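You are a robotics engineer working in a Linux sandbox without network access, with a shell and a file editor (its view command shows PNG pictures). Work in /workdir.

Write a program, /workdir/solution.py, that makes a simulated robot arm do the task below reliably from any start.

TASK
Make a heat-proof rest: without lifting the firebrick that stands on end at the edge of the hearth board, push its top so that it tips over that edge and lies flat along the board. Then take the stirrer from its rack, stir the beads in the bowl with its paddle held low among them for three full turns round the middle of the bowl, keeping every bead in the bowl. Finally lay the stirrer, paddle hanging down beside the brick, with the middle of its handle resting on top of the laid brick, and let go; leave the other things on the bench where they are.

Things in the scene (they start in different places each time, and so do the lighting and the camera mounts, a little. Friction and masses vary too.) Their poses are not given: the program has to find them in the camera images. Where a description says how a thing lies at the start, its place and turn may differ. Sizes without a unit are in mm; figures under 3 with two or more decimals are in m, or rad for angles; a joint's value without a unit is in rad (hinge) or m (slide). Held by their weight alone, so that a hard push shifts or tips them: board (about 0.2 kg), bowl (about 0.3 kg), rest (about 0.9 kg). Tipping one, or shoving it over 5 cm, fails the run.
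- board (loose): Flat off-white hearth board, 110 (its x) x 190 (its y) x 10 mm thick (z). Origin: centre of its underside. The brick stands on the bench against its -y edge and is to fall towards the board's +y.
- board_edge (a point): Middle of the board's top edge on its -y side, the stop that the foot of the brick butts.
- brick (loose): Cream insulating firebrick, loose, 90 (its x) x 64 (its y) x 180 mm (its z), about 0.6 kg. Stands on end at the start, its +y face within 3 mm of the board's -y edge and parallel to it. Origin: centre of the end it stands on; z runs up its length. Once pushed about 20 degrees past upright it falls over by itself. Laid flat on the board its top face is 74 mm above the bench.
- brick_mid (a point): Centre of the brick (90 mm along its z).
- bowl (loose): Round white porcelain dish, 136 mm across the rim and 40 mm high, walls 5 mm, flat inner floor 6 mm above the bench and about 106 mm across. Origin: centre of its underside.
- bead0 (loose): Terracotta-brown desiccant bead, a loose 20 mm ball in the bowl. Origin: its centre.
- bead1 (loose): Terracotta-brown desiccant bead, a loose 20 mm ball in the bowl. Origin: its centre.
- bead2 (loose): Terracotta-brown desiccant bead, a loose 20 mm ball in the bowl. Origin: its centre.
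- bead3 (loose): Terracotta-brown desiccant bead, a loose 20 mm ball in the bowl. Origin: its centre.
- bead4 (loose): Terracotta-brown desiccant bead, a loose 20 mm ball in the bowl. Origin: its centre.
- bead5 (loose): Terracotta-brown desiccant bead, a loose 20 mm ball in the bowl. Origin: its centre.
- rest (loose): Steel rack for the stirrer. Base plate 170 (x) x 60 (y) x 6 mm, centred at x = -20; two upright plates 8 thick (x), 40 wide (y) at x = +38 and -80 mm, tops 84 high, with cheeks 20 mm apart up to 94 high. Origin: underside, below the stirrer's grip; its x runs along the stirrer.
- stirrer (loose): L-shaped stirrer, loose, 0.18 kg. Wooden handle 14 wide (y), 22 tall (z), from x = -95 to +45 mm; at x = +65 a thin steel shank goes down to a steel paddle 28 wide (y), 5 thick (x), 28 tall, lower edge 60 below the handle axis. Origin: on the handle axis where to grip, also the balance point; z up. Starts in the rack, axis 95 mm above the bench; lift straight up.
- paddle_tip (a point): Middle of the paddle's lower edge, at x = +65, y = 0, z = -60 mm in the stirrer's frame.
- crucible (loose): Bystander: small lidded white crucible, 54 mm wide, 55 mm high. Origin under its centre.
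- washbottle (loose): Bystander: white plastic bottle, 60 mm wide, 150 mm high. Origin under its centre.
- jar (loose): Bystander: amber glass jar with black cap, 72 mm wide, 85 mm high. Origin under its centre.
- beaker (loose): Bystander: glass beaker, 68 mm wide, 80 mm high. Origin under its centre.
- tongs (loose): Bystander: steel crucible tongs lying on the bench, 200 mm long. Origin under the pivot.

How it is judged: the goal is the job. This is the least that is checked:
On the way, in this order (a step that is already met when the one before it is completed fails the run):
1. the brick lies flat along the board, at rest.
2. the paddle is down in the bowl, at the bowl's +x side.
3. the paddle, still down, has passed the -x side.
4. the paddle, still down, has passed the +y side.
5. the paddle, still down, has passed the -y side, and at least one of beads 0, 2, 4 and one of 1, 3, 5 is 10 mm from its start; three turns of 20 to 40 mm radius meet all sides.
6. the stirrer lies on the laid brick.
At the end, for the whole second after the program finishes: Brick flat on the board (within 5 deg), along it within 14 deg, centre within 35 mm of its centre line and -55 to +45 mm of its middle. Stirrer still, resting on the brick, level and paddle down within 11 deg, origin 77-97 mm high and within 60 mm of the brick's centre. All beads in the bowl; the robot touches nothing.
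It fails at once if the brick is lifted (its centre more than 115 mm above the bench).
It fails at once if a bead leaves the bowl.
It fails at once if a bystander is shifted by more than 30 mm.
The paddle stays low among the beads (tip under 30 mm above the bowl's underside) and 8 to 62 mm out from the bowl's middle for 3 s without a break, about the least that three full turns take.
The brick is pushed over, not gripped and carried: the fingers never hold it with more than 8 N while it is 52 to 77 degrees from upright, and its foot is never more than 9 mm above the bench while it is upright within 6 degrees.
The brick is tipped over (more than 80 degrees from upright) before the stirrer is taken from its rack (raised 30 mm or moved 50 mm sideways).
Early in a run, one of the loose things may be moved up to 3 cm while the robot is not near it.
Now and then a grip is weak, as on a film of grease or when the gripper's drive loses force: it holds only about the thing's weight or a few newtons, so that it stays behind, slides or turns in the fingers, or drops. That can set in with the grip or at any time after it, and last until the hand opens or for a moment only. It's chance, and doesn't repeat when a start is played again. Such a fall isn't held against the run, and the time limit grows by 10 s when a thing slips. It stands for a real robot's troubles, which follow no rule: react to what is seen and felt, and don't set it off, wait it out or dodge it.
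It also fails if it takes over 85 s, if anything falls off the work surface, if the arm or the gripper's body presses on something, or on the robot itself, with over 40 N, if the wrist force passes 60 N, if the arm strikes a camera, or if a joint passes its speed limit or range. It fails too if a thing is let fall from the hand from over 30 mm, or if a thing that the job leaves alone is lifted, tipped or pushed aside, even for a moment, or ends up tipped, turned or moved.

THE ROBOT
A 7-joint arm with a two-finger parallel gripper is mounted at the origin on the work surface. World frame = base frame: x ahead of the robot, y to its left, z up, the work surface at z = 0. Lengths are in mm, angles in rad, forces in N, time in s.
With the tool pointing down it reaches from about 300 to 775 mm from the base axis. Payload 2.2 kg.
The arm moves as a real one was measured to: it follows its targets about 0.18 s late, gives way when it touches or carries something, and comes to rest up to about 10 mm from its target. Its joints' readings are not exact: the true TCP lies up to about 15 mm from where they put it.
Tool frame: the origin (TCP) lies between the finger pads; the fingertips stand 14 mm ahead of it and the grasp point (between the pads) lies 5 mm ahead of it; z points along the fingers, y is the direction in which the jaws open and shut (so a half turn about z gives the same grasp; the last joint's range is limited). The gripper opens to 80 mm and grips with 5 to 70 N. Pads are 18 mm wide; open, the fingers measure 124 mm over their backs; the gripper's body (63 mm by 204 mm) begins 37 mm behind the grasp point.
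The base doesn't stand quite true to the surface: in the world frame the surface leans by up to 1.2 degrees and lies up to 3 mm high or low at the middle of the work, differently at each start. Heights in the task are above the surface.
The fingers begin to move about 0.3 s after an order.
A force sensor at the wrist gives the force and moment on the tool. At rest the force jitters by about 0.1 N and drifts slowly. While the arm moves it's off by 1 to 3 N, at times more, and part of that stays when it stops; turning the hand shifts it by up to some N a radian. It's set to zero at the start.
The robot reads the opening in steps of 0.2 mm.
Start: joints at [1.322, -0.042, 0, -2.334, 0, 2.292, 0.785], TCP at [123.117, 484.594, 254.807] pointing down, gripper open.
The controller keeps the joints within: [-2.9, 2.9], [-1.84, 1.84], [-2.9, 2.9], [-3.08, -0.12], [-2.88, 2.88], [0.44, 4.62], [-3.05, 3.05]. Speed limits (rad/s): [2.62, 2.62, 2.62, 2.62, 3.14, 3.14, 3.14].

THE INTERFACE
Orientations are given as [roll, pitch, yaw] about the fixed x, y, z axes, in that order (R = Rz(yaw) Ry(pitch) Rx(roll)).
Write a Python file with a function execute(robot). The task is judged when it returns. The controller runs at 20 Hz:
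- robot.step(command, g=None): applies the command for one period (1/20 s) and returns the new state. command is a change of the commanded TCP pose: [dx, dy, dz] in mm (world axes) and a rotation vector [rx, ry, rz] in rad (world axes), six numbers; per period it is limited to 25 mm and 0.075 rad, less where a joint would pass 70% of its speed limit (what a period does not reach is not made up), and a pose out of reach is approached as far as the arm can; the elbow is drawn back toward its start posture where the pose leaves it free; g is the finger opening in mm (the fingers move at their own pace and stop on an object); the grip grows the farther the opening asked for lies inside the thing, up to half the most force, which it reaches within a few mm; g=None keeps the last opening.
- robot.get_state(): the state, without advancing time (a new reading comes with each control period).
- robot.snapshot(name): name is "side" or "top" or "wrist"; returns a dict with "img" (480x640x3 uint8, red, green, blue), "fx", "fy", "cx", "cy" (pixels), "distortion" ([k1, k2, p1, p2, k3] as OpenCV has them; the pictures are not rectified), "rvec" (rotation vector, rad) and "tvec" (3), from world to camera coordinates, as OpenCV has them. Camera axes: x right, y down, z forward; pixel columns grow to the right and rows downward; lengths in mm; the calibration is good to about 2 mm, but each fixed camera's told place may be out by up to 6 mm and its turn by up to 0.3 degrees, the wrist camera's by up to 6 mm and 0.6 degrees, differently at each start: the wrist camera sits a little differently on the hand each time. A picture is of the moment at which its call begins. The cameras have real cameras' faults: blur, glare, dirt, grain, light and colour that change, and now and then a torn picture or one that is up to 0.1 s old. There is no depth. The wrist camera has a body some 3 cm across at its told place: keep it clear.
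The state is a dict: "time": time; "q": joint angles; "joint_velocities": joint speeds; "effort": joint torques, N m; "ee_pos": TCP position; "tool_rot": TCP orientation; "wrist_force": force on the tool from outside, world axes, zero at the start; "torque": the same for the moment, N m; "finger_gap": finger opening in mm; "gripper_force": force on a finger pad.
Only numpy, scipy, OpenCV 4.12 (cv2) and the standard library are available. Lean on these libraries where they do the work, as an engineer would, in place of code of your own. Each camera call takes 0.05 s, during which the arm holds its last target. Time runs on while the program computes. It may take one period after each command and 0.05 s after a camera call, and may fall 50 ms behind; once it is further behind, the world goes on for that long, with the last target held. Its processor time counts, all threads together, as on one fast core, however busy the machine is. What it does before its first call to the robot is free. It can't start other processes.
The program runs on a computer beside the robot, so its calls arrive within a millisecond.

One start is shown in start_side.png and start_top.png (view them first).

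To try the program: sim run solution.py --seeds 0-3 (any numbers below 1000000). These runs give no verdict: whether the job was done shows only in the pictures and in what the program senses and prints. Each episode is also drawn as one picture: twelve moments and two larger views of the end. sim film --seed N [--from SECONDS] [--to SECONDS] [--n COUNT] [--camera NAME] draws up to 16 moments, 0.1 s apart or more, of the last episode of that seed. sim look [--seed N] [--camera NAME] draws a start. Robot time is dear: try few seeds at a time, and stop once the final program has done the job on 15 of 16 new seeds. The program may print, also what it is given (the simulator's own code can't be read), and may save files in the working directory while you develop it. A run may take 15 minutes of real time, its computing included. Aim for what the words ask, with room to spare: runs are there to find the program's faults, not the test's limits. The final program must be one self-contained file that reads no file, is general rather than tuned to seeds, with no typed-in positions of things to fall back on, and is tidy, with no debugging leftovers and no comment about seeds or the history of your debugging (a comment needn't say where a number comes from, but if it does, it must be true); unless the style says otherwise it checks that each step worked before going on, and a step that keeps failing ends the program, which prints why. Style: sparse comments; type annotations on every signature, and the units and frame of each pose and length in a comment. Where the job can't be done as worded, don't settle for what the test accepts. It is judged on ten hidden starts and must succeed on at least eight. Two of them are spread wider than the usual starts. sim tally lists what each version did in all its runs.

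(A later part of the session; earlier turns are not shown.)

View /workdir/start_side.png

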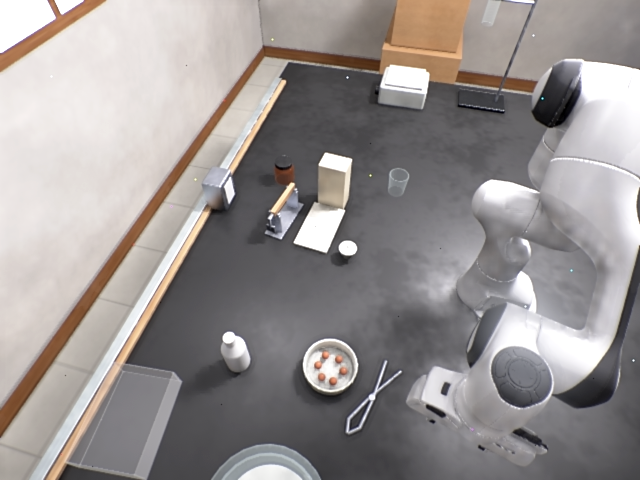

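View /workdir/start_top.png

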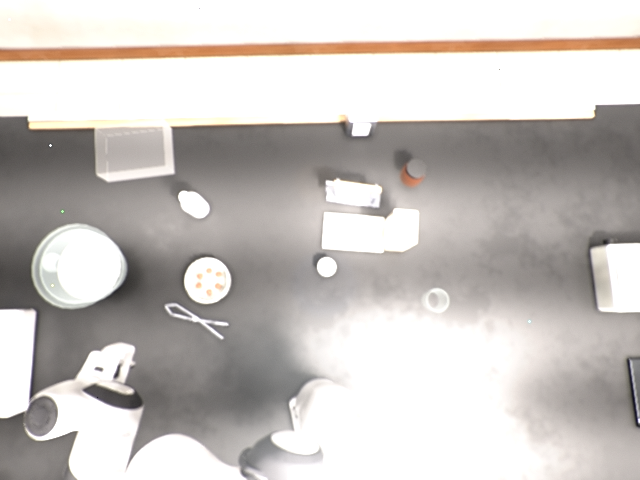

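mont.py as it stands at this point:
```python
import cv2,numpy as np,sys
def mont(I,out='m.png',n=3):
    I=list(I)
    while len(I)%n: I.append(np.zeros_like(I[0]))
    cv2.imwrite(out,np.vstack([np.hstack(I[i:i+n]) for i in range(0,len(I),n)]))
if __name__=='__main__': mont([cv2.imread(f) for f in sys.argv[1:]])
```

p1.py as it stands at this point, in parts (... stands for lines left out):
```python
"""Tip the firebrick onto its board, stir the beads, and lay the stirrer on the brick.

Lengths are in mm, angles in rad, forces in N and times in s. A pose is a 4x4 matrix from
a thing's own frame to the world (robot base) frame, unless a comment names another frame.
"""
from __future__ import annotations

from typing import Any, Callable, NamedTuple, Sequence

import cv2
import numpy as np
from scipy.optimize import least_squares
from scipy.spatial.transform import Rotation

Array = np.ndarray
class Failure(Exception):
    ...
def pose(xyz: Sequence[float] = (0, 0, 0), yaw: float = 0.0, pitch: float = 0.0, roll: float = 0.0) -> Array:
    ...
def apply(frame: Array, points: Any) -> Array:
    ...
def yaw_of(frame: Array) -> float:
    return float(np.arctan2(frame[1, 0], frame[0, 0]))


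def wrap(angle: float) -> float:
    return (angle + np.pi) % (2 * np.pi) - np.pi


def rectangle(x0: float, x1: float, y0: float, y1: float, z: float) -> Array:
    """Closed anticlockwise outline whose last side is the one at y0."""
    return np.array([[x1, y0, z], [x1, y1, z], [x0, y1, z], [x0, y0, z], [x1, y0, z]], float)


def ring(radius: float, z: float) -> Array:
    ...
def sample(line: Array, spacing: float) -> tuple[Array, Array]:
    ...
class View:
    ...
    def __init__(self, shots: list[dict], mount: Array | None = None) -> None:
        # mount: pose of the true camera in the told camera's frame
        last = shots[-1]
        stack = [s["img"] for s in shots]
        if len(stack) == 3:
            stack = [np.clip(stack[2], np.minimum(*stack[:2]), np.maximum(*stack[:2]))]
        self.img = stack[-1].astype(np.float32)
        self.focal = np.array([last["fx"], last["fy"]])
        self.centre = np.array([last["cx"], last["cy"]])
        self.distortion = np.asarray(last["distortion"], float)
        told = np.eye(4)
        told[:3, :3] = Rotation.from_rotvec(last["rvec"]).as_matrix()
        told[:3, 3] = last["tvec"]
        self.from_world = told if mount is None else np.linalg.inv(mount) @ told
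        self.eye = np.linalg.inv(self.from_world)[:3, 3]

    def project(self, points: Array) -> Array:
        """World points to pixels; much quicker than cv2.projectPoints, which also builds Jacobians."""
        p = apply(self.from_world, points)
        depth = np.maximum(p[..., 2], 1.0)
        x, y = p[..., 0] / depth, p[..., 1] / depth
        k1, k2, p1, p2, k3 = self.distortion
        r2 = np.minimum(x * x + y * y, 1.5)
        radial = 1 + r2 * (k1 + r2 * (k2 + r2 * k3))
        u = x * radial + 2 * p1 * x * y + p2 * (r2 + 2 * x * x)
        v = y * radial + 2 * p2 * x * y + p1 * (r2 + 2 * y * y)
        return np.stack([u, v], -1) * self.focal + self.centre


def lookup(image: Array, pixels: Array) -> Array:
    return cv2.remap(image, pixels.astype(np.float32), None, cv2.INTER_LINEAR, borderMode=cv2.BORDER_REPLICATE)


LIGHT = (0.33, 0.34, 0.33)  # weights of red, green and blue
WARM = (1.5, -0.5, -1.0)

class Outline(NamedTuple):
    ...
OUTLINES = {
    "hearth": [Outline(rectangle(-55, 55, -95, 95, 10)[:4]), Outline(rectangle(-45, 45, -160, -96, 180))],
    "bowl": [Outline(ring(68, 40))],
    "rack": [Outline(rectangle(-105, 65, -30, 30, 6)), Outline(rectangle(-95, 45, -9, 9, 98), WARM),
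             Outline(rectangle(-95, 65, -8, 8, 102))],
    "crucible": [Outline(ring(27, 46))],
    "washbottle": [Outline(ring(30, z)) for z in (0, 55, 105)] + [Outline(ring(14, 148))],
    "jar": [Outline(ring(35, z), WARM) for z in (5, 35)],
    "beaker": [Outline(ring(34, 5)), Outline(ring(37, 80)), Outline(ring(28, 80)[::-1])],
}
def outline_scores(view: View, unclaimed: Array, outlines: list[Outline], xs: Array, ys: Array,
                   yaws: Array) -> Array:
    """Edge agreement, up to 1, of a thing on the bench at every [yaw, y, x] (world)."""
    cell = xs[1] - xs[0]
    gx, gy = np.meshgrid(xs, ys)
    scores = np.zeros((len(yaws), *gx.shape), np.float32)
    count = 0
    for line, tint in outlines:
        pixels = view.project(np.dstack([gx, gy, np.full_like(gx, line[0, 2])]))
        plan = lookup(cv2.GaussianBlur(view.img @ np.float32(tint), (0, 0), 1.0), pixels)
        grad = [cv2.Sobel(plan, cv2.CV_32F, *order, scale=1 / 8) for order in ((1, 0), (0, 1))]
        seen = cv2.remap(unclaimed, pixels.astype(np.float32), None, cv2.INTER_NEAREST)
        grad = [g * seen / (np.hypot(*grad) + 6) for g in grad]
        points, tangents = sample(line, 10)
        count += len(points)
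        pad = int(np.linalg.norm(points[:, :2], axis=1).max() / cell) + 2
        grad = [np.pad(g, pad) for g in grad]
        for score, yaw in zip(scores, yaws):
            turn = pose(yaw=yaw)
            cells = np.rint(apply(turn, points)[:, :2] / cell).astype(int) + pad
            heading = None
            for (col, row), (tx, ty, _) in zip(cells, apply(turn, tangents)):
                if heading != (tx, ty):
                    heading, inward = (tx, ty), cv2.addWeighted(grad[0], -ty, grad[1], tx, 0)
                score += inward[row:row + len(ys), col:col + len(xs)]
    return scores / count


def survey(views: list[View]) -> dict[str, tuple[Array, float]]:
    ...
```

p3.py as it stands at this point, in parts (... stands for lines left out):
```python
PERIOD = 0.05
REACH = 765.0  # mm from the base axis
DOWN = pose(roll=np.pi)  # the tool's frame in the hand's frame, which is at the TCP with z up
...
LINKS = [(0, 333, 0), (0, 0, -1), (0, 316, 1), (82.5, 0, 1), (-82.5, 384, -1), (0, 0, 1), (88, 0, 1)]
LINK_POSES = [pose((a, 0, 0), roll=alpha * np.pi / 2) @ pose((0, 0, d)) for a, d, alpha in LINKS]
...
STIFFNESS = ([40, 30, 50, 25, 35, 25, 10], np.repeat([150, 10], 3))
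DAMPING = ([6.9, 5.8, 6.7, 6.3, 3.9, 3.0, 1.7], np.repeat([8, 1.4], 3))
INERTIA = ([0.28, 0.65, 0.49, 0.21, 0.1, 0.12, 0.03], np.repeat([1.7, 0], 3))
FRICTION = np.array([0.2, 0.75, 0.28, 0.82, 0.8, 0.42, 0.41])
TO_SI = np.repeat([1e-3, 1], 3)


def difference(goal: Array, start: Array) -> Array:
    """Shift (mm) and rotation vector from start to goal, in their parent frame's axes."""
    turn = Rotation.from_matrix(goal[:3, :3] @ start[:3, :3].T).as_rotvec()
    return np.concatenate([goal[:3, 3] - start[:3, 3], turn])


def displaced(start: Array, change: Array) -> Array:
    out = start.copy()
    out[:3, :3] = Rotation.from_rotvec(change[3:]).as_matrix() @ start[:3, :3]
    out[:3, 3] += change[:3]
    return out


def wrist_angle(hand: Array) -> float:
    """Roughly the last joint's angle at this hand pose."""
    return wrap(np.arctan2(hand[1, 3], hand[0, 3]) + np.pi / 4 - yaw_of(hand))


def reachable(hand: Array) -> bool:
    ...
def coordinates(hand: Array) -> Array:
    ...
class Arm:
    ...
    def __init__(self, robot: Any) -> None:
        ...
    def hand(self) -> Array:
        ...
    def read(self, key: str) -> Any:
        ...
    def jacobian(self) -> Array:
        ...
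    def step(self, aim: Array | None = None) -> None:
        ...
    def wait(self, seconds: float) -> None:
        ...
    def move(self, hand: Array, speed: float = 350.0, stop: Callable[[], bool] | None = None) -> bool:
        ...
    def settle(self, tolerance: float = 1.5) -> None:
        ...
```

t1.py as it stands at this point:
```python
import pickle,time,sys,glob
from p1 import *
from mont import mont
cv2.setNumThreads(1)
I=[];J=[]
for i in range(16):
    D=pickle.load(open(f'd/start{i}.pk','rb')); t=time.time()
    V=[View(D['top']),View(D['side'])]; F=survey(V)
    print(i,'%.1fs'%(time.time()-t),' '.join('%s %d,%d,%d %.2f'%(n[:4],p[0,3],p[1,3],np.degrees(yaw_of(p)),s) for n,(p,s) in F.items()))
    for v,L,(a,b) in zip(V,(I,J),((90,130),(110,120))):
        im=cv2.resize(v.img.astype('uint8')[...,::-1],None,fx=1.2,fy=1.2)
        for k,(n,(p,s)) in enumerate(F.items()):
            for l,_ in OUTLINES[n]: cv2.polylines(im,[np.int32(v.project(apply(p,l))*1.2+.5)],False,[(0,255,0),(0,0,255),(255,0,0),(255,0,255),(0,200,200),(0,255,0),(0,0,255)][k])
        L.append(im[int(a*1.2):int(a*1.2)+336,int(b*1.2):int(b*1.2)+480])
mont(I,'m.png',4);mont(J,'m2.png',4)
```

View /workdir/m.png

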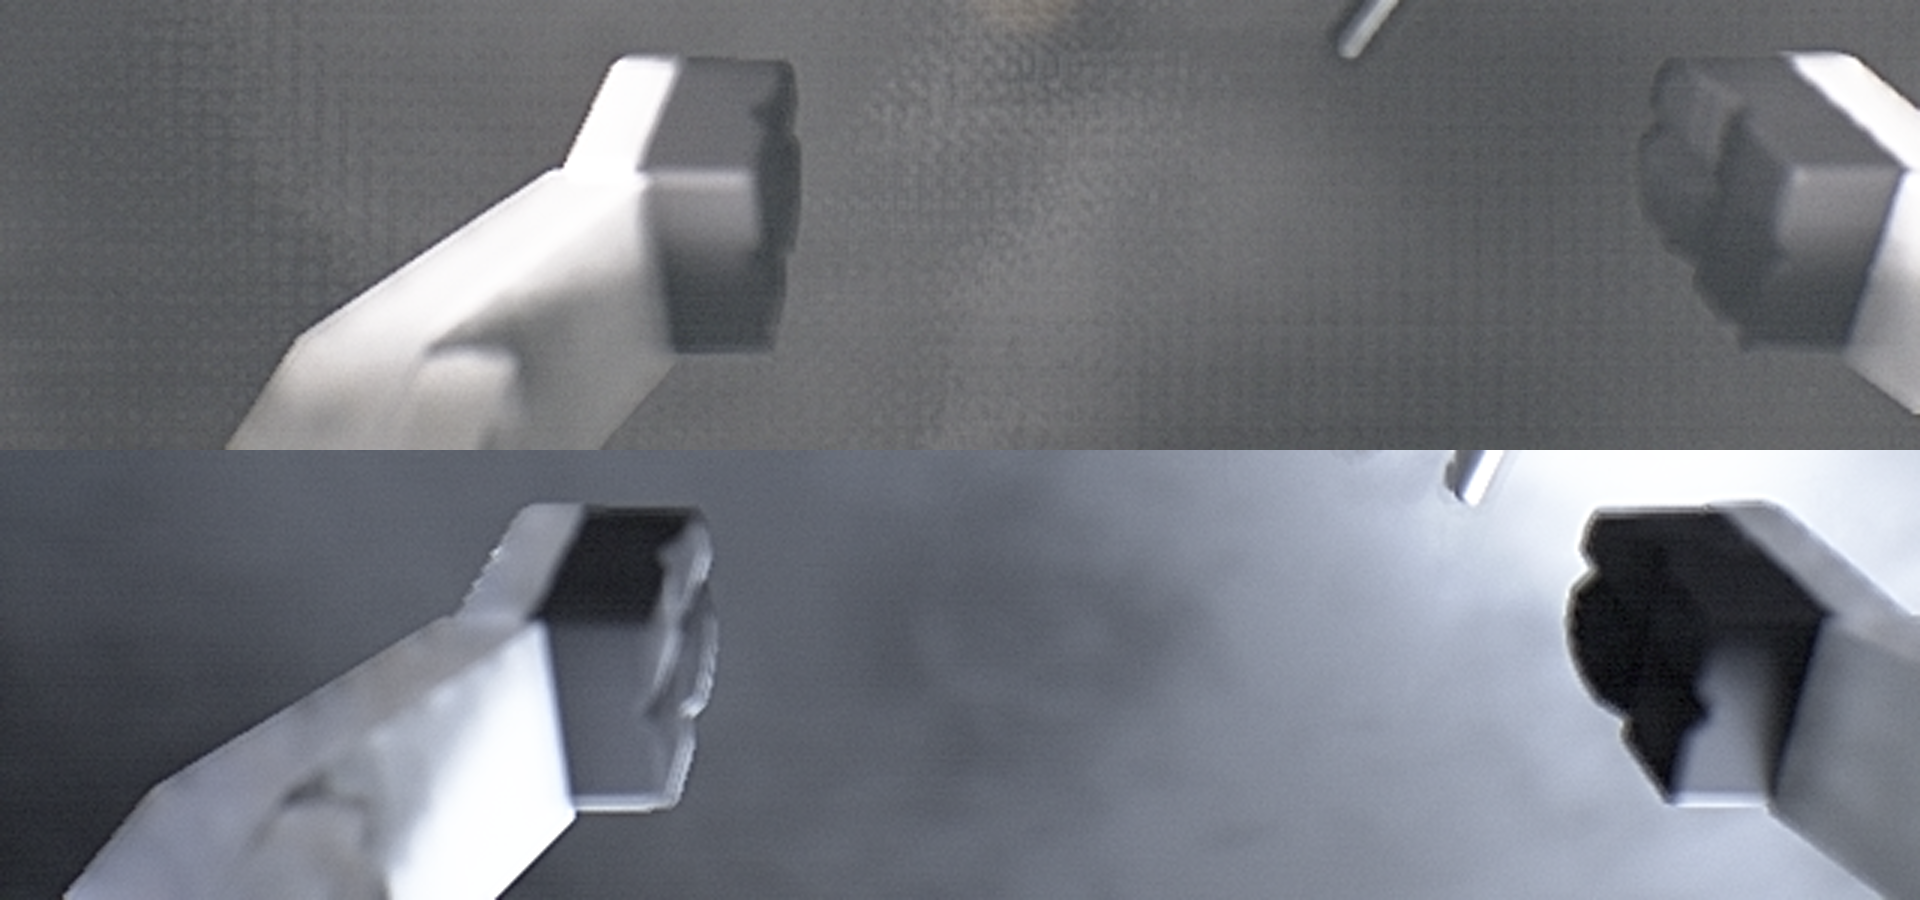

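```bash
cd /workdir; python3 - <<'E'
s=open('p1.py').read()
s=s.replace('''        self.eye = np.linalg.inv(self.from_world)[:3, 3]
''','''
    @property
    def eye(self) -> Array:
        return np.linalg.inv(self.from_world)[:3, 3]

    def within(self, frame: Array) -> View:
        """The same view, with the given frame in place of the world."""
        view = copy.copy(self)
        view.from_world = self.from_world @ frame
        return view
''').replace("from typing","import copy\nfrom typing")
t=open('p3.py').read()
a=t.index("def difference");b=t.index("def wrist_angle")
s=s.replace("def rectangle",t[a:b]+"def rectangle");open('p3.py','w').write(t[:a]+t[b:])
open('p1.py','w').write(s)
E
cat > p2.py <<'E'


Edges = tuple[Array, Array]  # points (mm) and unit tangents


class Box:
    """A box between the given limits (mm) of a thing's frame."""

    def __init__(self, x: Sequence[float], y: Sequence[float], z: Sequence[float], spacing: float = 4.0) -> None:
        self.limits = np.array([x, y, z], float).T
        points, tangents, faces = [], [], []
        for axis in range(3):
            a, b = (axis + 1) % 3, (axis + 2) % 3
            for i, j in np.ndindex(2, 2):
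                line = self.limits.copy()
                line[:, a], line[:, b] = self.limits[i, a], self.limits[j, b]
                p, t = sample(line, min(spacing, np.ptp(line[:, axis]) / 5))
                points.append(p)
                tangents.append(t)
                faces += [(3 * i + a, 3 * j + b)] * len(p)
        self.points, self.tangents, self.faces = np.vstack(points), np.vstack(tangents), np.array(faces)

    def silhouette(self, eye: Array) -> Edges:
        facing = np.concatenate([eye < self.limits[0], eye > self.limits[1]])
        keep = facing[self.faces].sum(1) == 1
        return self.points[keep], self.tangents[keep]

    def hides(self, eye: Array, points: Array) -> Array:
        t = (self.limits[:, None] - eye) / (points - eye + 1e-9)
        enter, leave = t.min(0).max(1), t.max(0).min(1)
        return (enter < leave) & (enter < 1.001)

    def distance(self, points: Array) -> Array:
        return np.linalg.norm(points - np.clip(points, *self.limits), axis=1)


BOARD = [Box((-55, 55), (-95, 95), (0, 10), 6)]
STANDING_BRICK = [Box((-45, 45), (-32, 32), (0, 180))]
LAID_BRICK = [Box((-45, 45), (-90, 90), (10, 74))]  # origin on the bench, below its centre
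STIRRER = [Box((-95, 45), (-7, 7), (-11, 11), 3), Box((45, 69), (-4, 4), (-4, 4), 2),
           Box((61, 69), (-4, 4), (-32, -4)), Box((62.5, 67.5), (-14, 14), (-60, -32), 3)]
RACK = [Box((-105, 65), (-30, 30), (0, 6)), Box((34, 42), (-20, 20), (6, 84), 9),
        Box((-84, -76), (-20, 20), (6, 84), 9)]


def visible_edges(eye: Array, *things: tuple[list[Box], Array]) -> Edges:
    """The unhidden silhouettes of things, each given as its boxes and its pose."""
    parts = [(box, place, np.linalg.inv(place)) for boxes, place in things for box in boxes]
    edges = [box.silhouette(apply(inverse, eye)) for box, _, inverse in parts]
    points = np.vstack([apply(part[1], edge[0]) for part, edge in zip(parts, edges)])
    tangents = np.vstack([edge[1] @ part[1][:3, :3].T for part, edge in zip(parts, edges)])
    owner = np.repeat(np.arange(len(parts)), [len(edge[0]) for edge in edges])
    keep = np.ones(len(points), bool)
    for i, (box, _, inverse) in enumerate(parts):
        keep &= (owner == i) | ~box.hides(apply(inverse, eye), apply(inverse, points))
    return points[keep], tangents[keep]


def nearest_edges(view: View, edges: Edges, reach: int) -> tuple[Array, Array, Array, Array]:
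    """For each model point: is it in the picture, its normal there, the offset (px) to an edge, its weight."""
    points, tangents = edges
    pixels = view.project(points)
    normals = (view.project(points + tangents) - pixels)[:, ::-1] * (1, -1)
    normals /= np.linalg.norm(normals, axis=1, keepdims=True) + 1e-9
    steps = np.arange(-reach - 1, reach + 1.1, 0.5)
    profile = lookup(view.smooth, pixels[:, None] + steps[:, None] * normals[:, None])
    slope = np.linalg.norm(profile[:, 2:] - profile[:, :-2], axis=2)
    peaks = slope[:, 1:-1] * (slope[:, 1:-1] >= np.maximum(slope[:, 2:], slope[:, :-2]))
    best = (np.sqrt(peaks) * np.exp(-0.6 * (steps[2:-2] / reach) ** 2)).argmax(1)
    strength = peaks[np.arange(len(best)), best]
    inside = ((pixels > 3) & (pixels < np.array(view.img.shape[1::-1]) - 4)).all(1)
    return inside, normals, steps[2:-2][best], inside * np.clip((strength - 3) / 7, 0, 1)


class Fit(NamedTuple):
    values: Array
    score: float  # share of the model's edge points that lie on an edge in the pictures


def fit(views: list[View], places: Callable[[Array], list[Array]],
        edges: Callable[[Array, list[Array]], list[Edges]], start: Array, spread: Sequence[float]) -> Fit:
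    pass
E
python3 - <<'E'
s=open('/workdir/p2.py').read()
a=s.index("def visible_edges");b=s.index("def nearest_edges")
s=s[:a]+'''def visible_edges(eye: Array, shapes: list[Shape], places: list[Array]) -> list[Edges]:
    """The unhidden silhouette of each shape, in its own frame."""
    inverses = [np.linalg.inv(place) for place in places]
    result = []
    for shape, place, inverse in zip(shapes, places, inverses):
        edges = [part.silhouette(apply(inverse, eye)) for part in shape]
        points, tangents = (np.vstack(column) for column in zip(*edges))
        owners = np.repeat([id(part) for part in shape], [len(edge[0]) for edge in edges])
        keep = np.ones(len(points), bool)
        for other, into in zip(shapes, inverses):
            for part in other:
                keep &= (owners == id(part)) | ~part.hides(apply(into, eye), apply(into @ place, points))
        result.append((points[keep], tangents[keep]))
    return result


'''+s[b:]
s=s.replace("BOARD = [",'''class Wire:
    """A polyline (mm, thing's frame) that always shows as an edge."""

    def __init__(self, line: Array, spacing: float) -> None:
        self.points, self.tangents = sample(line, spacing)

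    def silhouette(self, eye: Array) -> Edges:
        return self.points, self.tangents

    def hides(self, eye: Array, points: Array) -> Array:
        return np.zeros(len(points), bool)


Shape = list[Box | Wire]
BOWL = [Wire(ring(68, 39), 3)]
BOARD = [''')
s=s[:s.index("class Fit")]+'''class Fit(NamedTuple):
    values: Array
    places: list[Array]
    scores: list[float]  # for each shape, the share of its silhouette that lies on edges in the pictures


def fit(views: list[View], shapes: list[Shape], model: Callable[[Array], list[Array]],
        spread: Sequence[float], reaches: Sequence[int] = (16, 12, 8, 6, 4, 3)) -> Fit:
    """Pull shapes onto the pictures' edges. `model` turns values, about 0 +- spread, into their poses."""
    spread = np.asarray(spread, float)
    values = np.zeros(len(spread))
    for reach in reaches:
        places = model(values)
        nudged = [model(values + nudge) for nudge in np.diag(spread) / 100]
        rows = []
        for view in views:
            for i, (points, tangents) in enumerate(visible_edges(view.eye, shapes, places)):
                if len(points):
                    edges = apply(places[i], points), tangents @ places[i][:3, :3].T
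                    inside, normals, offsets, weights = nearest_edges(view, edges, reach)
                    flow = view.project(np.array([apply(n[i], points) for n in nudged])) - view.project(edges[0])
                    slopes = 100 * (flow * normals).sum(2).T
                    rows.append(np.column_stack([np.full(len(points), i), offsets, weights, slopes])[inside])
        table = np.vstack(rows)
        (owners, offsets, weights), slopes = table[:, :3].T, table[:, 3:]
        misses = np.zeros_like(offsets)
        for _ in range(6):
            weighted = slopes.T * weights / (1 + (4 * misses / reach) ** 2)
            step = np.linalg.solve(weighted @ slopes + 9 * np.eye(len(spread)), weighted @ offsets - 9 * values / spread)
            misses = offsets - slopes @ step
        values = values + step * spread
    hits = weights * (np.abs(misses) < 2)
    return Fit(values, model(values), [hits[owners == i].sum() / max((owners == i).sum(), 30)
                                       for i in range(len(shapes))])
'''
open('/workdir/p2.py','w').write(s)
s=open('/workdir/p1.py').read()
s=s.replace("        self.focal =","        self.smooth = cv2.GaussianBlur(self.img, (0, 0), 1.0)\n        self.focal =").replace("cv2.GaussianBlur(view.img @ np.float32(tint), (0, 0), 1.0)","view.smooth @ np.float32(tint)")
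open('/workdir/p1.py','w').write(s)
E
cat > lib.py <<'E'
exec(''.join(open(f'/workdir/p{i}.py').read() for i in (1,2,3)))
import pickle,time,glob
from mont import mont
np.set_printoptions(precision=2,suppress=True,linewidth=170); cv2.setNumThreads(1)
def draw(v,shapes,places):
    im=np.ascontiguousarray(v.img.astype('uint8')[...,::-1])
    for (p,t),pl,c in zip(visible_edges(v.eye,shapes,places),places,[(0,0,255),(255,0,0),(0,200,0)]):
        for u in v.project(apply(pl,p)): cv2.circle(im,tuple(np.int32(u+.5)),1,c,-1)
    return im
def back(v,px,axis,val):
    n=cv2.undistortPoints(np.float64([[px]]),np.array([[v.focal[0],0,v.centre[0]],[0,v.focal[1],v.centre[1]],[0,0,1]]),v.distortion)[0,0]
    d=v.from_world[:3,:3].T@[*n,1]; return v.eye+d*(val-v.eye[axis])/d[axis]
E
cat > t2.py <<'E'
from lib import *
V=[]
for i in range(16):
    D=pickle.load(open(f'd/start{i}.pk','rb'));s=D['state'];V.append(View(D['wrist']).within(pose(s['ee_pos'],*s['tool_rot'][::-1])@DOWN))
z=lambda p:((p[0]+.5)/3-.5,(p[1]+.5)/3-.5+330)
P={'A':((785,60),(1668,58),1),'B':((680,57),(1782,53),1),'C':((618,57),(1850,53),1),'D':((640,172),(1905,168),1),'E':((672,352),(1845,347),-1),'F':((772,352),(1745,348),-1),'G':((562,168),None,1),'H':((298,338),None,1.15)}
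Q=[{k:back(V[9],z(p[s]),0,8.75*p[2]) for k,p in P.items() if p[s]} for s in (0,1)]
for it in range(2):
    FING=[Wire(np.array([Q[s][k] for k in l]),.7) for s,l in ((0,'ACGH'),(0,'BDEF'),(1,'AC'),(1,'BDEF'))]
    R=[];I=[]
    for v in V:
        f=max((fit([v],[FING],lambda p:[pose(p+[x,y,0])],[4,4,4]) for x in(-3,3) for y in (-3,3)),key=lambda f:f.scores[0]);R.append([*f.places[0][:3,3],f.scores[0]]);I.append(draw(v,[FING],f.places)[300:])
    R=np.array(R);m=R[:,:3].mean(0)
    Q=[{k:p+m for k,p in q.items()} for q in Q]
print(R,R.std(0));print(Q);mont(I)
E
python3 t2.py
```

View /workdir/m.png

```text
[[-2.31 -1.77  0.9   0.83]
 [-1.3   4.28  0.27  0.9 ]
 [-3.37 -0.27 -0.87  0.71]
 [ 1.62 -0.14  1.59  0.89]
 [ 1.84  0.3  -5.38  0.94]
 [ 4.89 -0.94 -1.81  0.53]
 [ 1.09 -1.57  3.55  0.76]
 [ 1.14  2.11  0.69  0.86]
 [-0.12  2.95  1.32  0.7 ]
 [ 0.82 -1.85  1.18  0.92]
 [-2.86  3.87 -3.73  0.91]
 [-3.74 -0.94 -1.9   0.8 ]
 [-1.6   2.96 -3.72  0.71]
 [ 0.6  -2.34  2.31  0.86]
 [-1.73 -1.24  0.39  0.93]
 [ 2.25  5.6   2.66  0.9 ]] [2.29 2.46 2.45 0.11]
[{'A': array([  7.95,  39.36, -10.75]), 'B': array([  7.95,  48.68, -11.12]), 'C': array([  7.95,  54.15, -11.06]), 'D': array([ 7.95, 48.29,  3.78]), 'E': array([-9.55, 47.28,  4.28]), 'F': array([-9.55, 39.19,  4.23]), 'G': array([ 7.95, 54.39,  3.4 ]), 'H': array([ 9.27, 65.07, 20.66])}, {'A': array([  7.95, -38.37, -10.58]), 'B': array([  7.95, -48.94, -11.27]), 'C': array([  7.95, -54.97, -11.25]), 'D': array([  7.95, -48.38,   3.62]), 'E': array([ -9.55, -47.91,   3.9 ]), 'F': array([ -9.55, -39.75,   4.03])}]
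```

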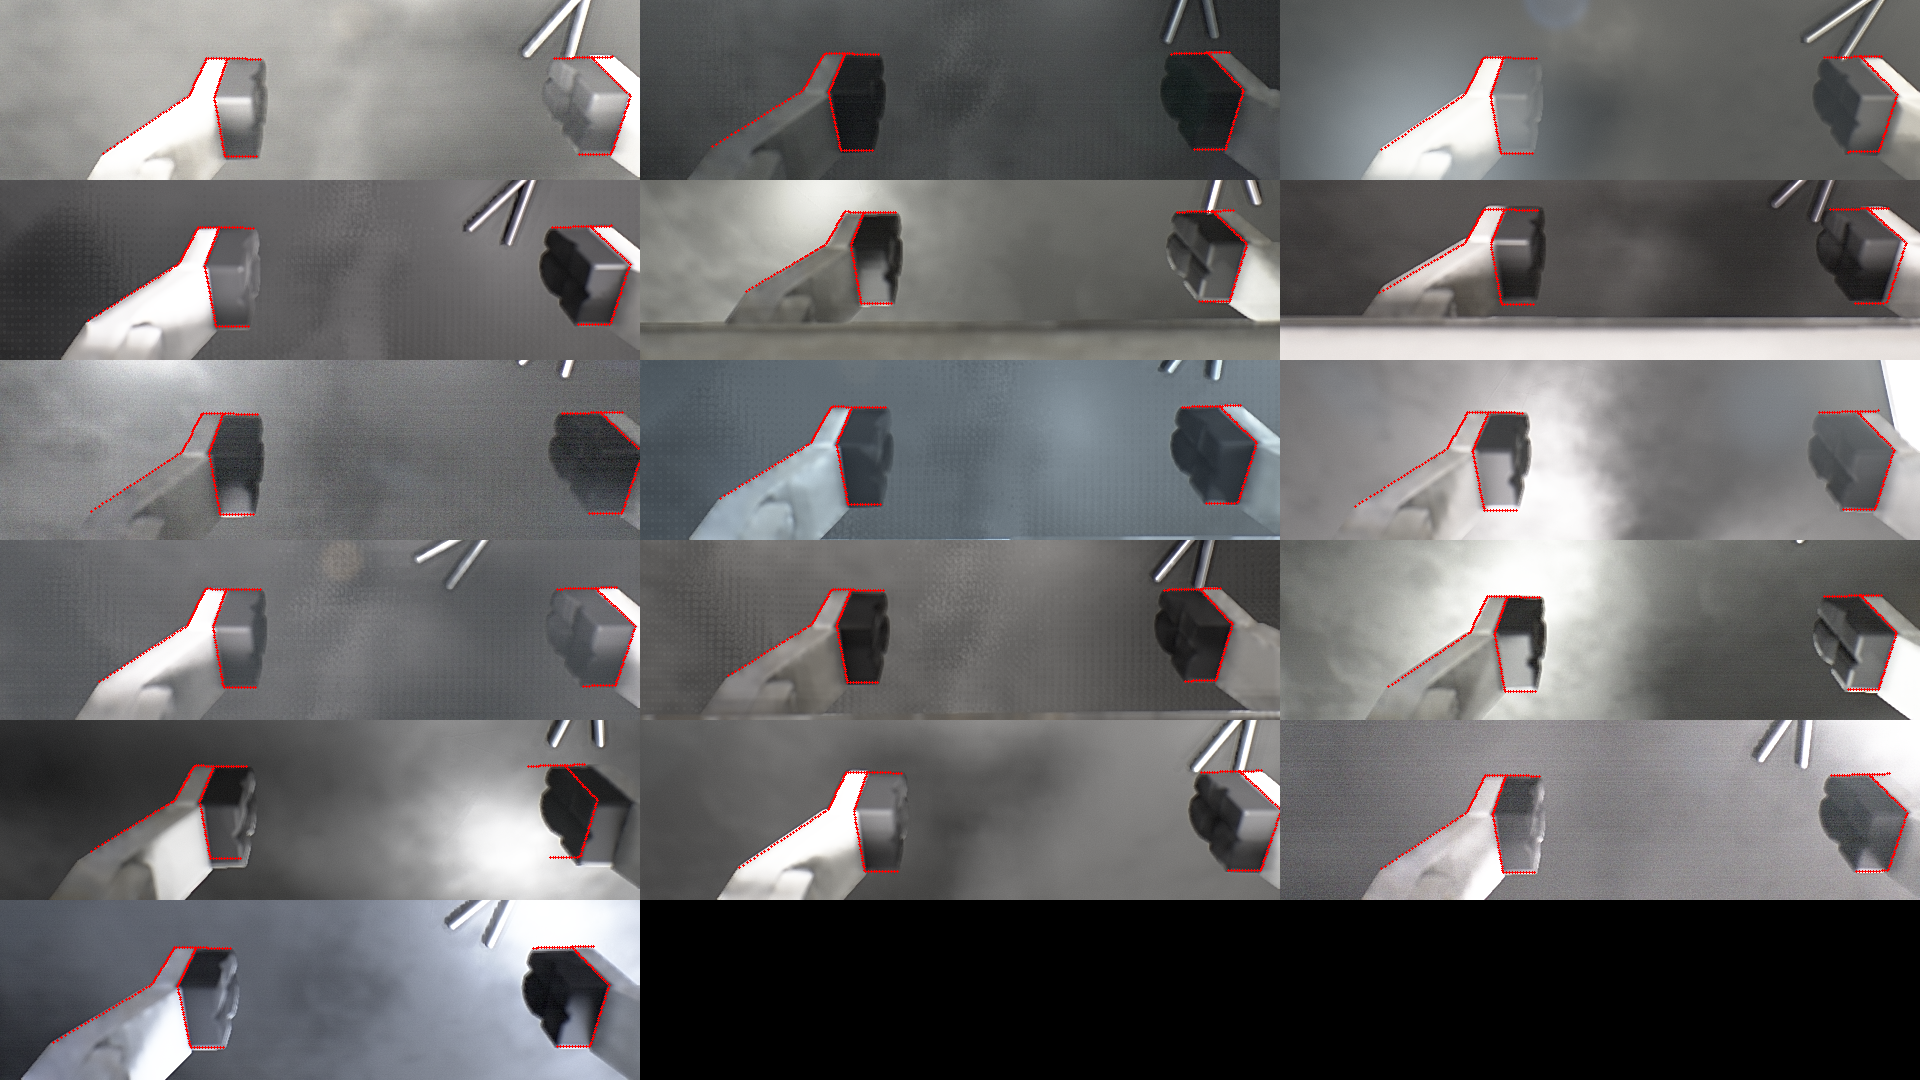

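```bash
cd /workdir; cat >> p2.py <<'E'


def grid(extent: Sequence[float], step: Sequence[float]) -> Array:
    """All shifts (mm) up to the extent along each axis."""
    axes = [np.arange(-e, e + 1e-6, s) for e, s in zip(extent, step)]
    return np.stack(np.meshgrid(*axes), -1).reshape(-1, 3)


def search(views: list[View], shape: Shape, bases: list[Array], shifts: Array, slack: float,
           count: int = 3) -> list[Array]:
    """The shifted base poses with most contrast within `slack` pixels of their silhouette."""
    scores = np.zeros((len(bases), len(shifts)))
    for score, base in zip(scores, bases):
        for view in views:
            points, tangents = visible_edges(view.eye, [shape], [base])[0]
            stride = len(points) // 90 + 1
            points, tangents = apply(base, points[::stride]), tangents[::stride] @ base[:3, :3].T
            across = slack * view.normals(points, tangents)
            pixels = view.project(points + shifts[:, None])
            jump = lookup(view.smooth, pixels + across) - lookup(view.smooth, pixels - across)
            contrast = np.abs(jump) @ np.float32(LIGHT) * view.shows(pixels)
            score += (contrast / (contrast + 15)).mean(1)
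    best = []
    for _ in range(count):
        i, j = np.unravel_index(scores.argmax(), scores.shape)
        best.append(pose(shifts[j]) @ bases[i])
        distances = np.linalg.norm(shifts - shifts[j], axis=1)
        scores[i, distances < 2.1 * np.partition(distances, 1)[1]] = 0
    return best
E
python3 - <<'E'
s=open('p2.py').read()
s=s.replace('''    normals = (view.project(points + tangents) - pixels)[:, ::-1] * (1, -1)
    normals /= np.linalg.norm(normals, axis=1, keepdims=True) + 1e-9
''','''    normals = view.normals(points, tangents)
''').replace("((pixels > 3) & (pixels < np.array(view.img.shape[1::-1]) - 4)).all(1)","view.shows(pixels)")
open('p2.py','w').write(s)
s=open('p1.py').read()
s=s.replace('''self.focal + self.centre
''','''self.focal + self.centre

    def normals(self, points: Array, tangents: Array) -> Array:
        across = (self.project(points + tangents) - self.project(points))[:, ::-1] * (1, -1)
        return across / (np.linalg.norm(across, axis=1, keepdims=True) + 1e-9)

    def shows(self, pixels: Array) -> Array:
        u, v = pixels[..., 0], pixels[..., 1]
        return (u > 3) & (v > 3) & (u < self.img.shape[1] - 4) & (v < self.img.shape[0] - 4)
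''')
open('p1.py','w').write(s)
s=open('t2.py').read()
s=s.replace("'H':","'I':(None,(1918,110),1),'J':(None,(1640,150),.3),'K':(None,(1650,215),-.2),'H':").replace("(1,'AC'),(1,'BDEF')","(1,'ACI'),(1,'BDEFKJA')")
a=s.index("        f=max");b=s.index(";R.append")
s=s[:a]+"        t=time.time();f=max((fit([v],[FING],lambda p:[b@pose(p[:3],p[3],0,p[4])],[4,4,4,.007,.005],(6,4,3)) for b in search([v],FING,[pose()],grid((7,7,7.5),(1,1,1.5)),2.5)),key=lambda f:f.scores[0])"+s[b:].replace("f.scores[0]]","f.scores[0],*np.degrees(f.values[3:]),time.time()-t]")
open('t2.py','w').write(s)
E
python3 t2.py
cat > t3.py <<'E'
from lib import *
I=[]
def free(b,p): return b@pose(p[:3],*p[3:6])
def rep(k,vs,sh,fs):
    global t
    f=max(fs,key=lambda f:sum(f.scores));print(k,coordinates(f.places[0])*[1,1,1,57.3,57.3,57.3],f.values[6:],np.array([g.scores for g in fs]).ravel(),'%.2fs'%(time.time()-t));I.append(draw(vs[0],sh,f.places));t=time.time();return f
SP=[15,15,15,.1,.015,.015]
for n in (540,420,564):
    D,L=pickle.load(open(f'd/x{n}.pk','rb'));F=D['F'];V={k:View(D[k][0]) for k in D if k!='F'};t=time.time()
    H=F['hearth'][0];ys=lambda b:[b@pose(yaw=y) for y in (-.14,-.07,0,.07,.14)];G=grid((44,44,12),(4,4,12))
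    vs=[V['h']];sh=[STANDING_BRICK,BOARD];rep('h',vs,sh,[fit(vs,sh,lambda p:[free(b,p),free(b,p)@pose((p[6],p[7]+128,0),p[8])],SP+[10,5,.03]) for b in search(vs,STANDING_BRICK+[Box((-55,55),(33,223),(0,10),6)],ys(H@pose((0,-128,0))),G,4)])
    vs=[V['laid']];sh=[LAID_BRICK,BOARD];rep('l',vs,sh,[fit(vs,sh,lambda p:[free(b,p),free(b,p)@pose((p[6],p[7]+15,0),p[8])],SP+[10,15,.1]) for b in search(vs,LAID_BRICK,ys(H@pose((0,-15,0))),G,4)])
    sh=[STIRRER,RACK];RS=RACK+[Box(*(b.limits+[0,0,95]).T) for b in STIRRER]
    for vs in ([V['r1']],[V['r2']],[V['r3']],[V['r1'],V['r2']]):
        f=rep('r',vs,sh,[fit(vs,sh,lambda p:[free(b,p)@pose((p[6],p[7],95),p[8]),free(b,p)],SP+[3,2,.02]) for b in search(vs,RS,ys(F['rack'][0]),G,4)])
        if len(vs)==1:I.pop()
    print('pred in hand',(np.linalg.inv(D['r5'][1])@f.places[0])[:3,3])
    vs=[V['held'].within(D['held'][1])];rep('held',vs,[STIRRER],[fit(vs,[STIRRER],lambda p:[free(b,p)],[10,4,10,.02,.2,.02]) for b in search(vs,STIRRER,[pose((0,0,-5),0,y) for y in (-.1,0,.1)],grid((16,4,16),(2,2,2)),5)])
    vs=[V['b']];rep('b',vs,[BOWL],[fit(vs,[BOWL],lambda p:[b@pose(p)],[15]*3) for b in search(vs,BOWL,[F['bowl'][0]],G,4)])
mont([cv2.resize(i[:400,130:600],None,fx=.85,fy=.85,interpolation=cv2.INTER_AREA) for i in I],'m2.png',5);mont([I[3],I[8],I[13],I[2],I[7],I[12]],'m3.png')
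E
python3 t3.py
```

View /workdir/m2.png

View /workdir/m3.png

```text
[[-2.21 -2.38  0.85  0.84  0.11  0.08  0.04]
 [-1.43  3.79  0.15  0.89  0.1  -0.01  0.04]
 [-3.58 -0.84 -0.96  0.83 -0.42 -0.2   0.04]
 [ 1.35 -0.63  1.42  0.82 -0.09 -0.07  0.04]
 [ 1.81 -0.26 -5.52  0.91  0.15 -0.01  0.04]
 [ 4.78 -1.51 -3.34  0.86 -0.32 -0.15  0.04]
 [ 1.04 -2.04  3.45  0.75  0.11  0.    0.04]
 [ 1.04  1.61  0.6   0.87  0.02 -0.09  0.04]
 [-0.37  2.26  1.05  0.76 -0.26 -0.07  0.04]
 [ 0.68 -2.43  1.04  0.87 -0.09 -0.05  0.04]
 [-2.87  3.4  -3.72  0.95  0.15  0.06  0.04]
 [-3.83 -1.46 -2.2   0.9  -0.33 -0.26  0.04]
 [ 2.89  0.09  2.73  0.75 -0.08 -0.07  0.04]
 [ 0.55 -3.01  2.05  0.85 -0.33 -0.16  0.04]
 [-1.85 -1.7   0.32  0.88  0.03 -0.03  0.04]
 [ 2.02  5.08  2.56  0.86 -0.23 -0.14  0.04]] [2.37 2.41 2.46 0.05 0.19 0.09 0.  ]
[{'A': array([  8.18,  39.25, -10.47]), 'B': array([  8.18,  48.56, -10.84]), 'C': array([  8.18,  54.03, -10.78]), 'D': array([ 8.18, 48.18,  4.07]), 'E': array([-9.32, 47.16,  4.56]), 'F': array([-9.32, 39.07,  4.51]), 'G': array([ 8.18, 54.28,  3.68]), 'H': array([ 9.5 , 64.96, 20.94])}, {'A': array([  8.18, -38.49, -10.3 ]), 'B': array([  8.18, -49.06, -10.99]), 'C': array([  8.18, -55.09, -10.97]), 'D': array([  8.18, -48.5 ,   3.9 ]), 'E': array([ -9.32, -48.03,   4.18]), 'F': array([ -9.32, -39.87,   4.31]), 'I': array([  8.18, -54.92,  -3.05]), 'J': array([  2.06, -34.68,  -5.73]), 'K': array([ -2.32, -34.8 ,  -2.83])}]
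h [527.23  -3.6   11.1  -13.22  -0.56  -0.01] [-6.76  0.03  0.01] [1.   0.98 1.   0.98 1.   0.98] 0.16s
l [555.36 103.91  11.67 -12.62  -0.15   0.09] [-7.71 12.92  0.  ] [0.63 1.   0.63 0.59 0.63 1.  ] 0.12s
r [679.93  -3.81 104.96 106.86   0.7   -0.01] [-0.9   0.91 -0.  ] [0.8  0.85 0.81 0.83 0.81 0.83] 0.19s
r [679.97  -0.16 105.55 107.43   1.03  -0.88] [ 0.29 -0.19  0.  ] [0.87 0.9  0.82 0.83 0.71 0.81] 0.18s
r [681.39   1.81 106.84 107.54   0.74  -0.53] [ 0.27  0.06 -0.  ] [0.78 0.92 0.79 0.92 0.78 0.92] 0.19s
r [679.95  -1.86 106.78 107.17   1.22  -0.42] [-1.17  0.35  0.  ] [0.79 0.77 0.79 0.79 0.58 0.59] 0.31s
pred in hand [-11.07  -1.94   9.91]
held [-5.51 -2.47 10.29  0.36 -0.09 -0.47] [] [0.72 0.69 0.69] 0.08s
b [ 480.79 -305.37    8.07   -0.      0.      0.  ] [] [0.87 0.55 0.87] 0.03s
h [ 446.82 -436.96    7.41   13.52    1.16   -0.84] [6.72 0.71 0.  ] [1. 1. 1. 1. 1. 1.] 0.12s
l [ 423.02 -323.61   12.7    13.15   -0.01    0.86] [ 4.05 10.82 -0.01] [0.94 0.86 0.72 0.97 0.94 0.28] 0.10s
r [700.57  60.52  97.89  82.14   1.04  -0.13] [-0.58 -0.05 -0.  ] [0.9  0.82 0.89 0.82 0.9  0.82] 0.16s
r [702.54  63.64  97.25  82.54   1.12  -0.55] [-0.64  0.12 -0.  ] [0.9  0.89 0.87 0.93 0.88 0.93] 0.17s
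r [703.06  62.8   95.97  82.81   0.58  -0.03] [-0.15 -0.06  0.  ] [0.75 0.79 0.74 0.79 0.74 0.81] 0.18s
r [701.    60.42  99.56  82.24   1.22  -0.15] [-0.83  0.08  0.  ] [0.74 0.58 0.76 0.57 0.75 0.55] 0.31s
pred in hand [-18.24  -9.83   1.74]
held [-12.02   4.34   3.96 361.17   0.85  -0.37] [] [0.64 0.66 0.69] 0.08s
b [571.77 352.95   6.48  -0.     0.     0.  ] [] [0.92 0.92 0.92] 0.04s
h [545.35 -29.52   4.18 -11.55  -1.53   0.1 ] [-2.81  1.43  0.01] [1. 1. 1. 1. 1. 1.] 0.14s
l [565.87  79.35   6.67 -10.7   -0.21   0.33] [-0.5  16.37  0.  ] [0.89 1.   0.72 0.44 0.89 1.  ] 0.11s
r [741.72 -19.08 104.31 121.16   0.93  -0.56] [2.55 1.9  0.02] [0.82 0.82 0.81 0.88 0.82 0.83] 0.17s
r [744.25 -18.41  96.24 121.92   1.04  -0.74] [0.09 1.1  0.02] [0.75 0.85 0.75 0.85 0.67 0.81] 0.17s
r [744.12 -17.17 101.48 121.21   0.37  -0.82] [1.12 0.88 0.  ] [0.55 0.74 0.63 0.86 0.65 0.88] 0.18s
r [741.34 -18.91 103.18 121.38   1.59  -0.88] [1.19 2.01 0.02] [0.79 0.81 0.8  0.84 0.79 0.84] 0.33s
pred in hand [-16.5   -2.49   5.42]
held [-13.92  -1.69  -0.59  -0.39  -4.49   0.49] [] [0.5  0.48 0.6 ] 0.08s
b [ 501.35 -193.06    2.05   -0.      0.      0.  ] [] [0.94 0.94 0.94] 0.04s
```

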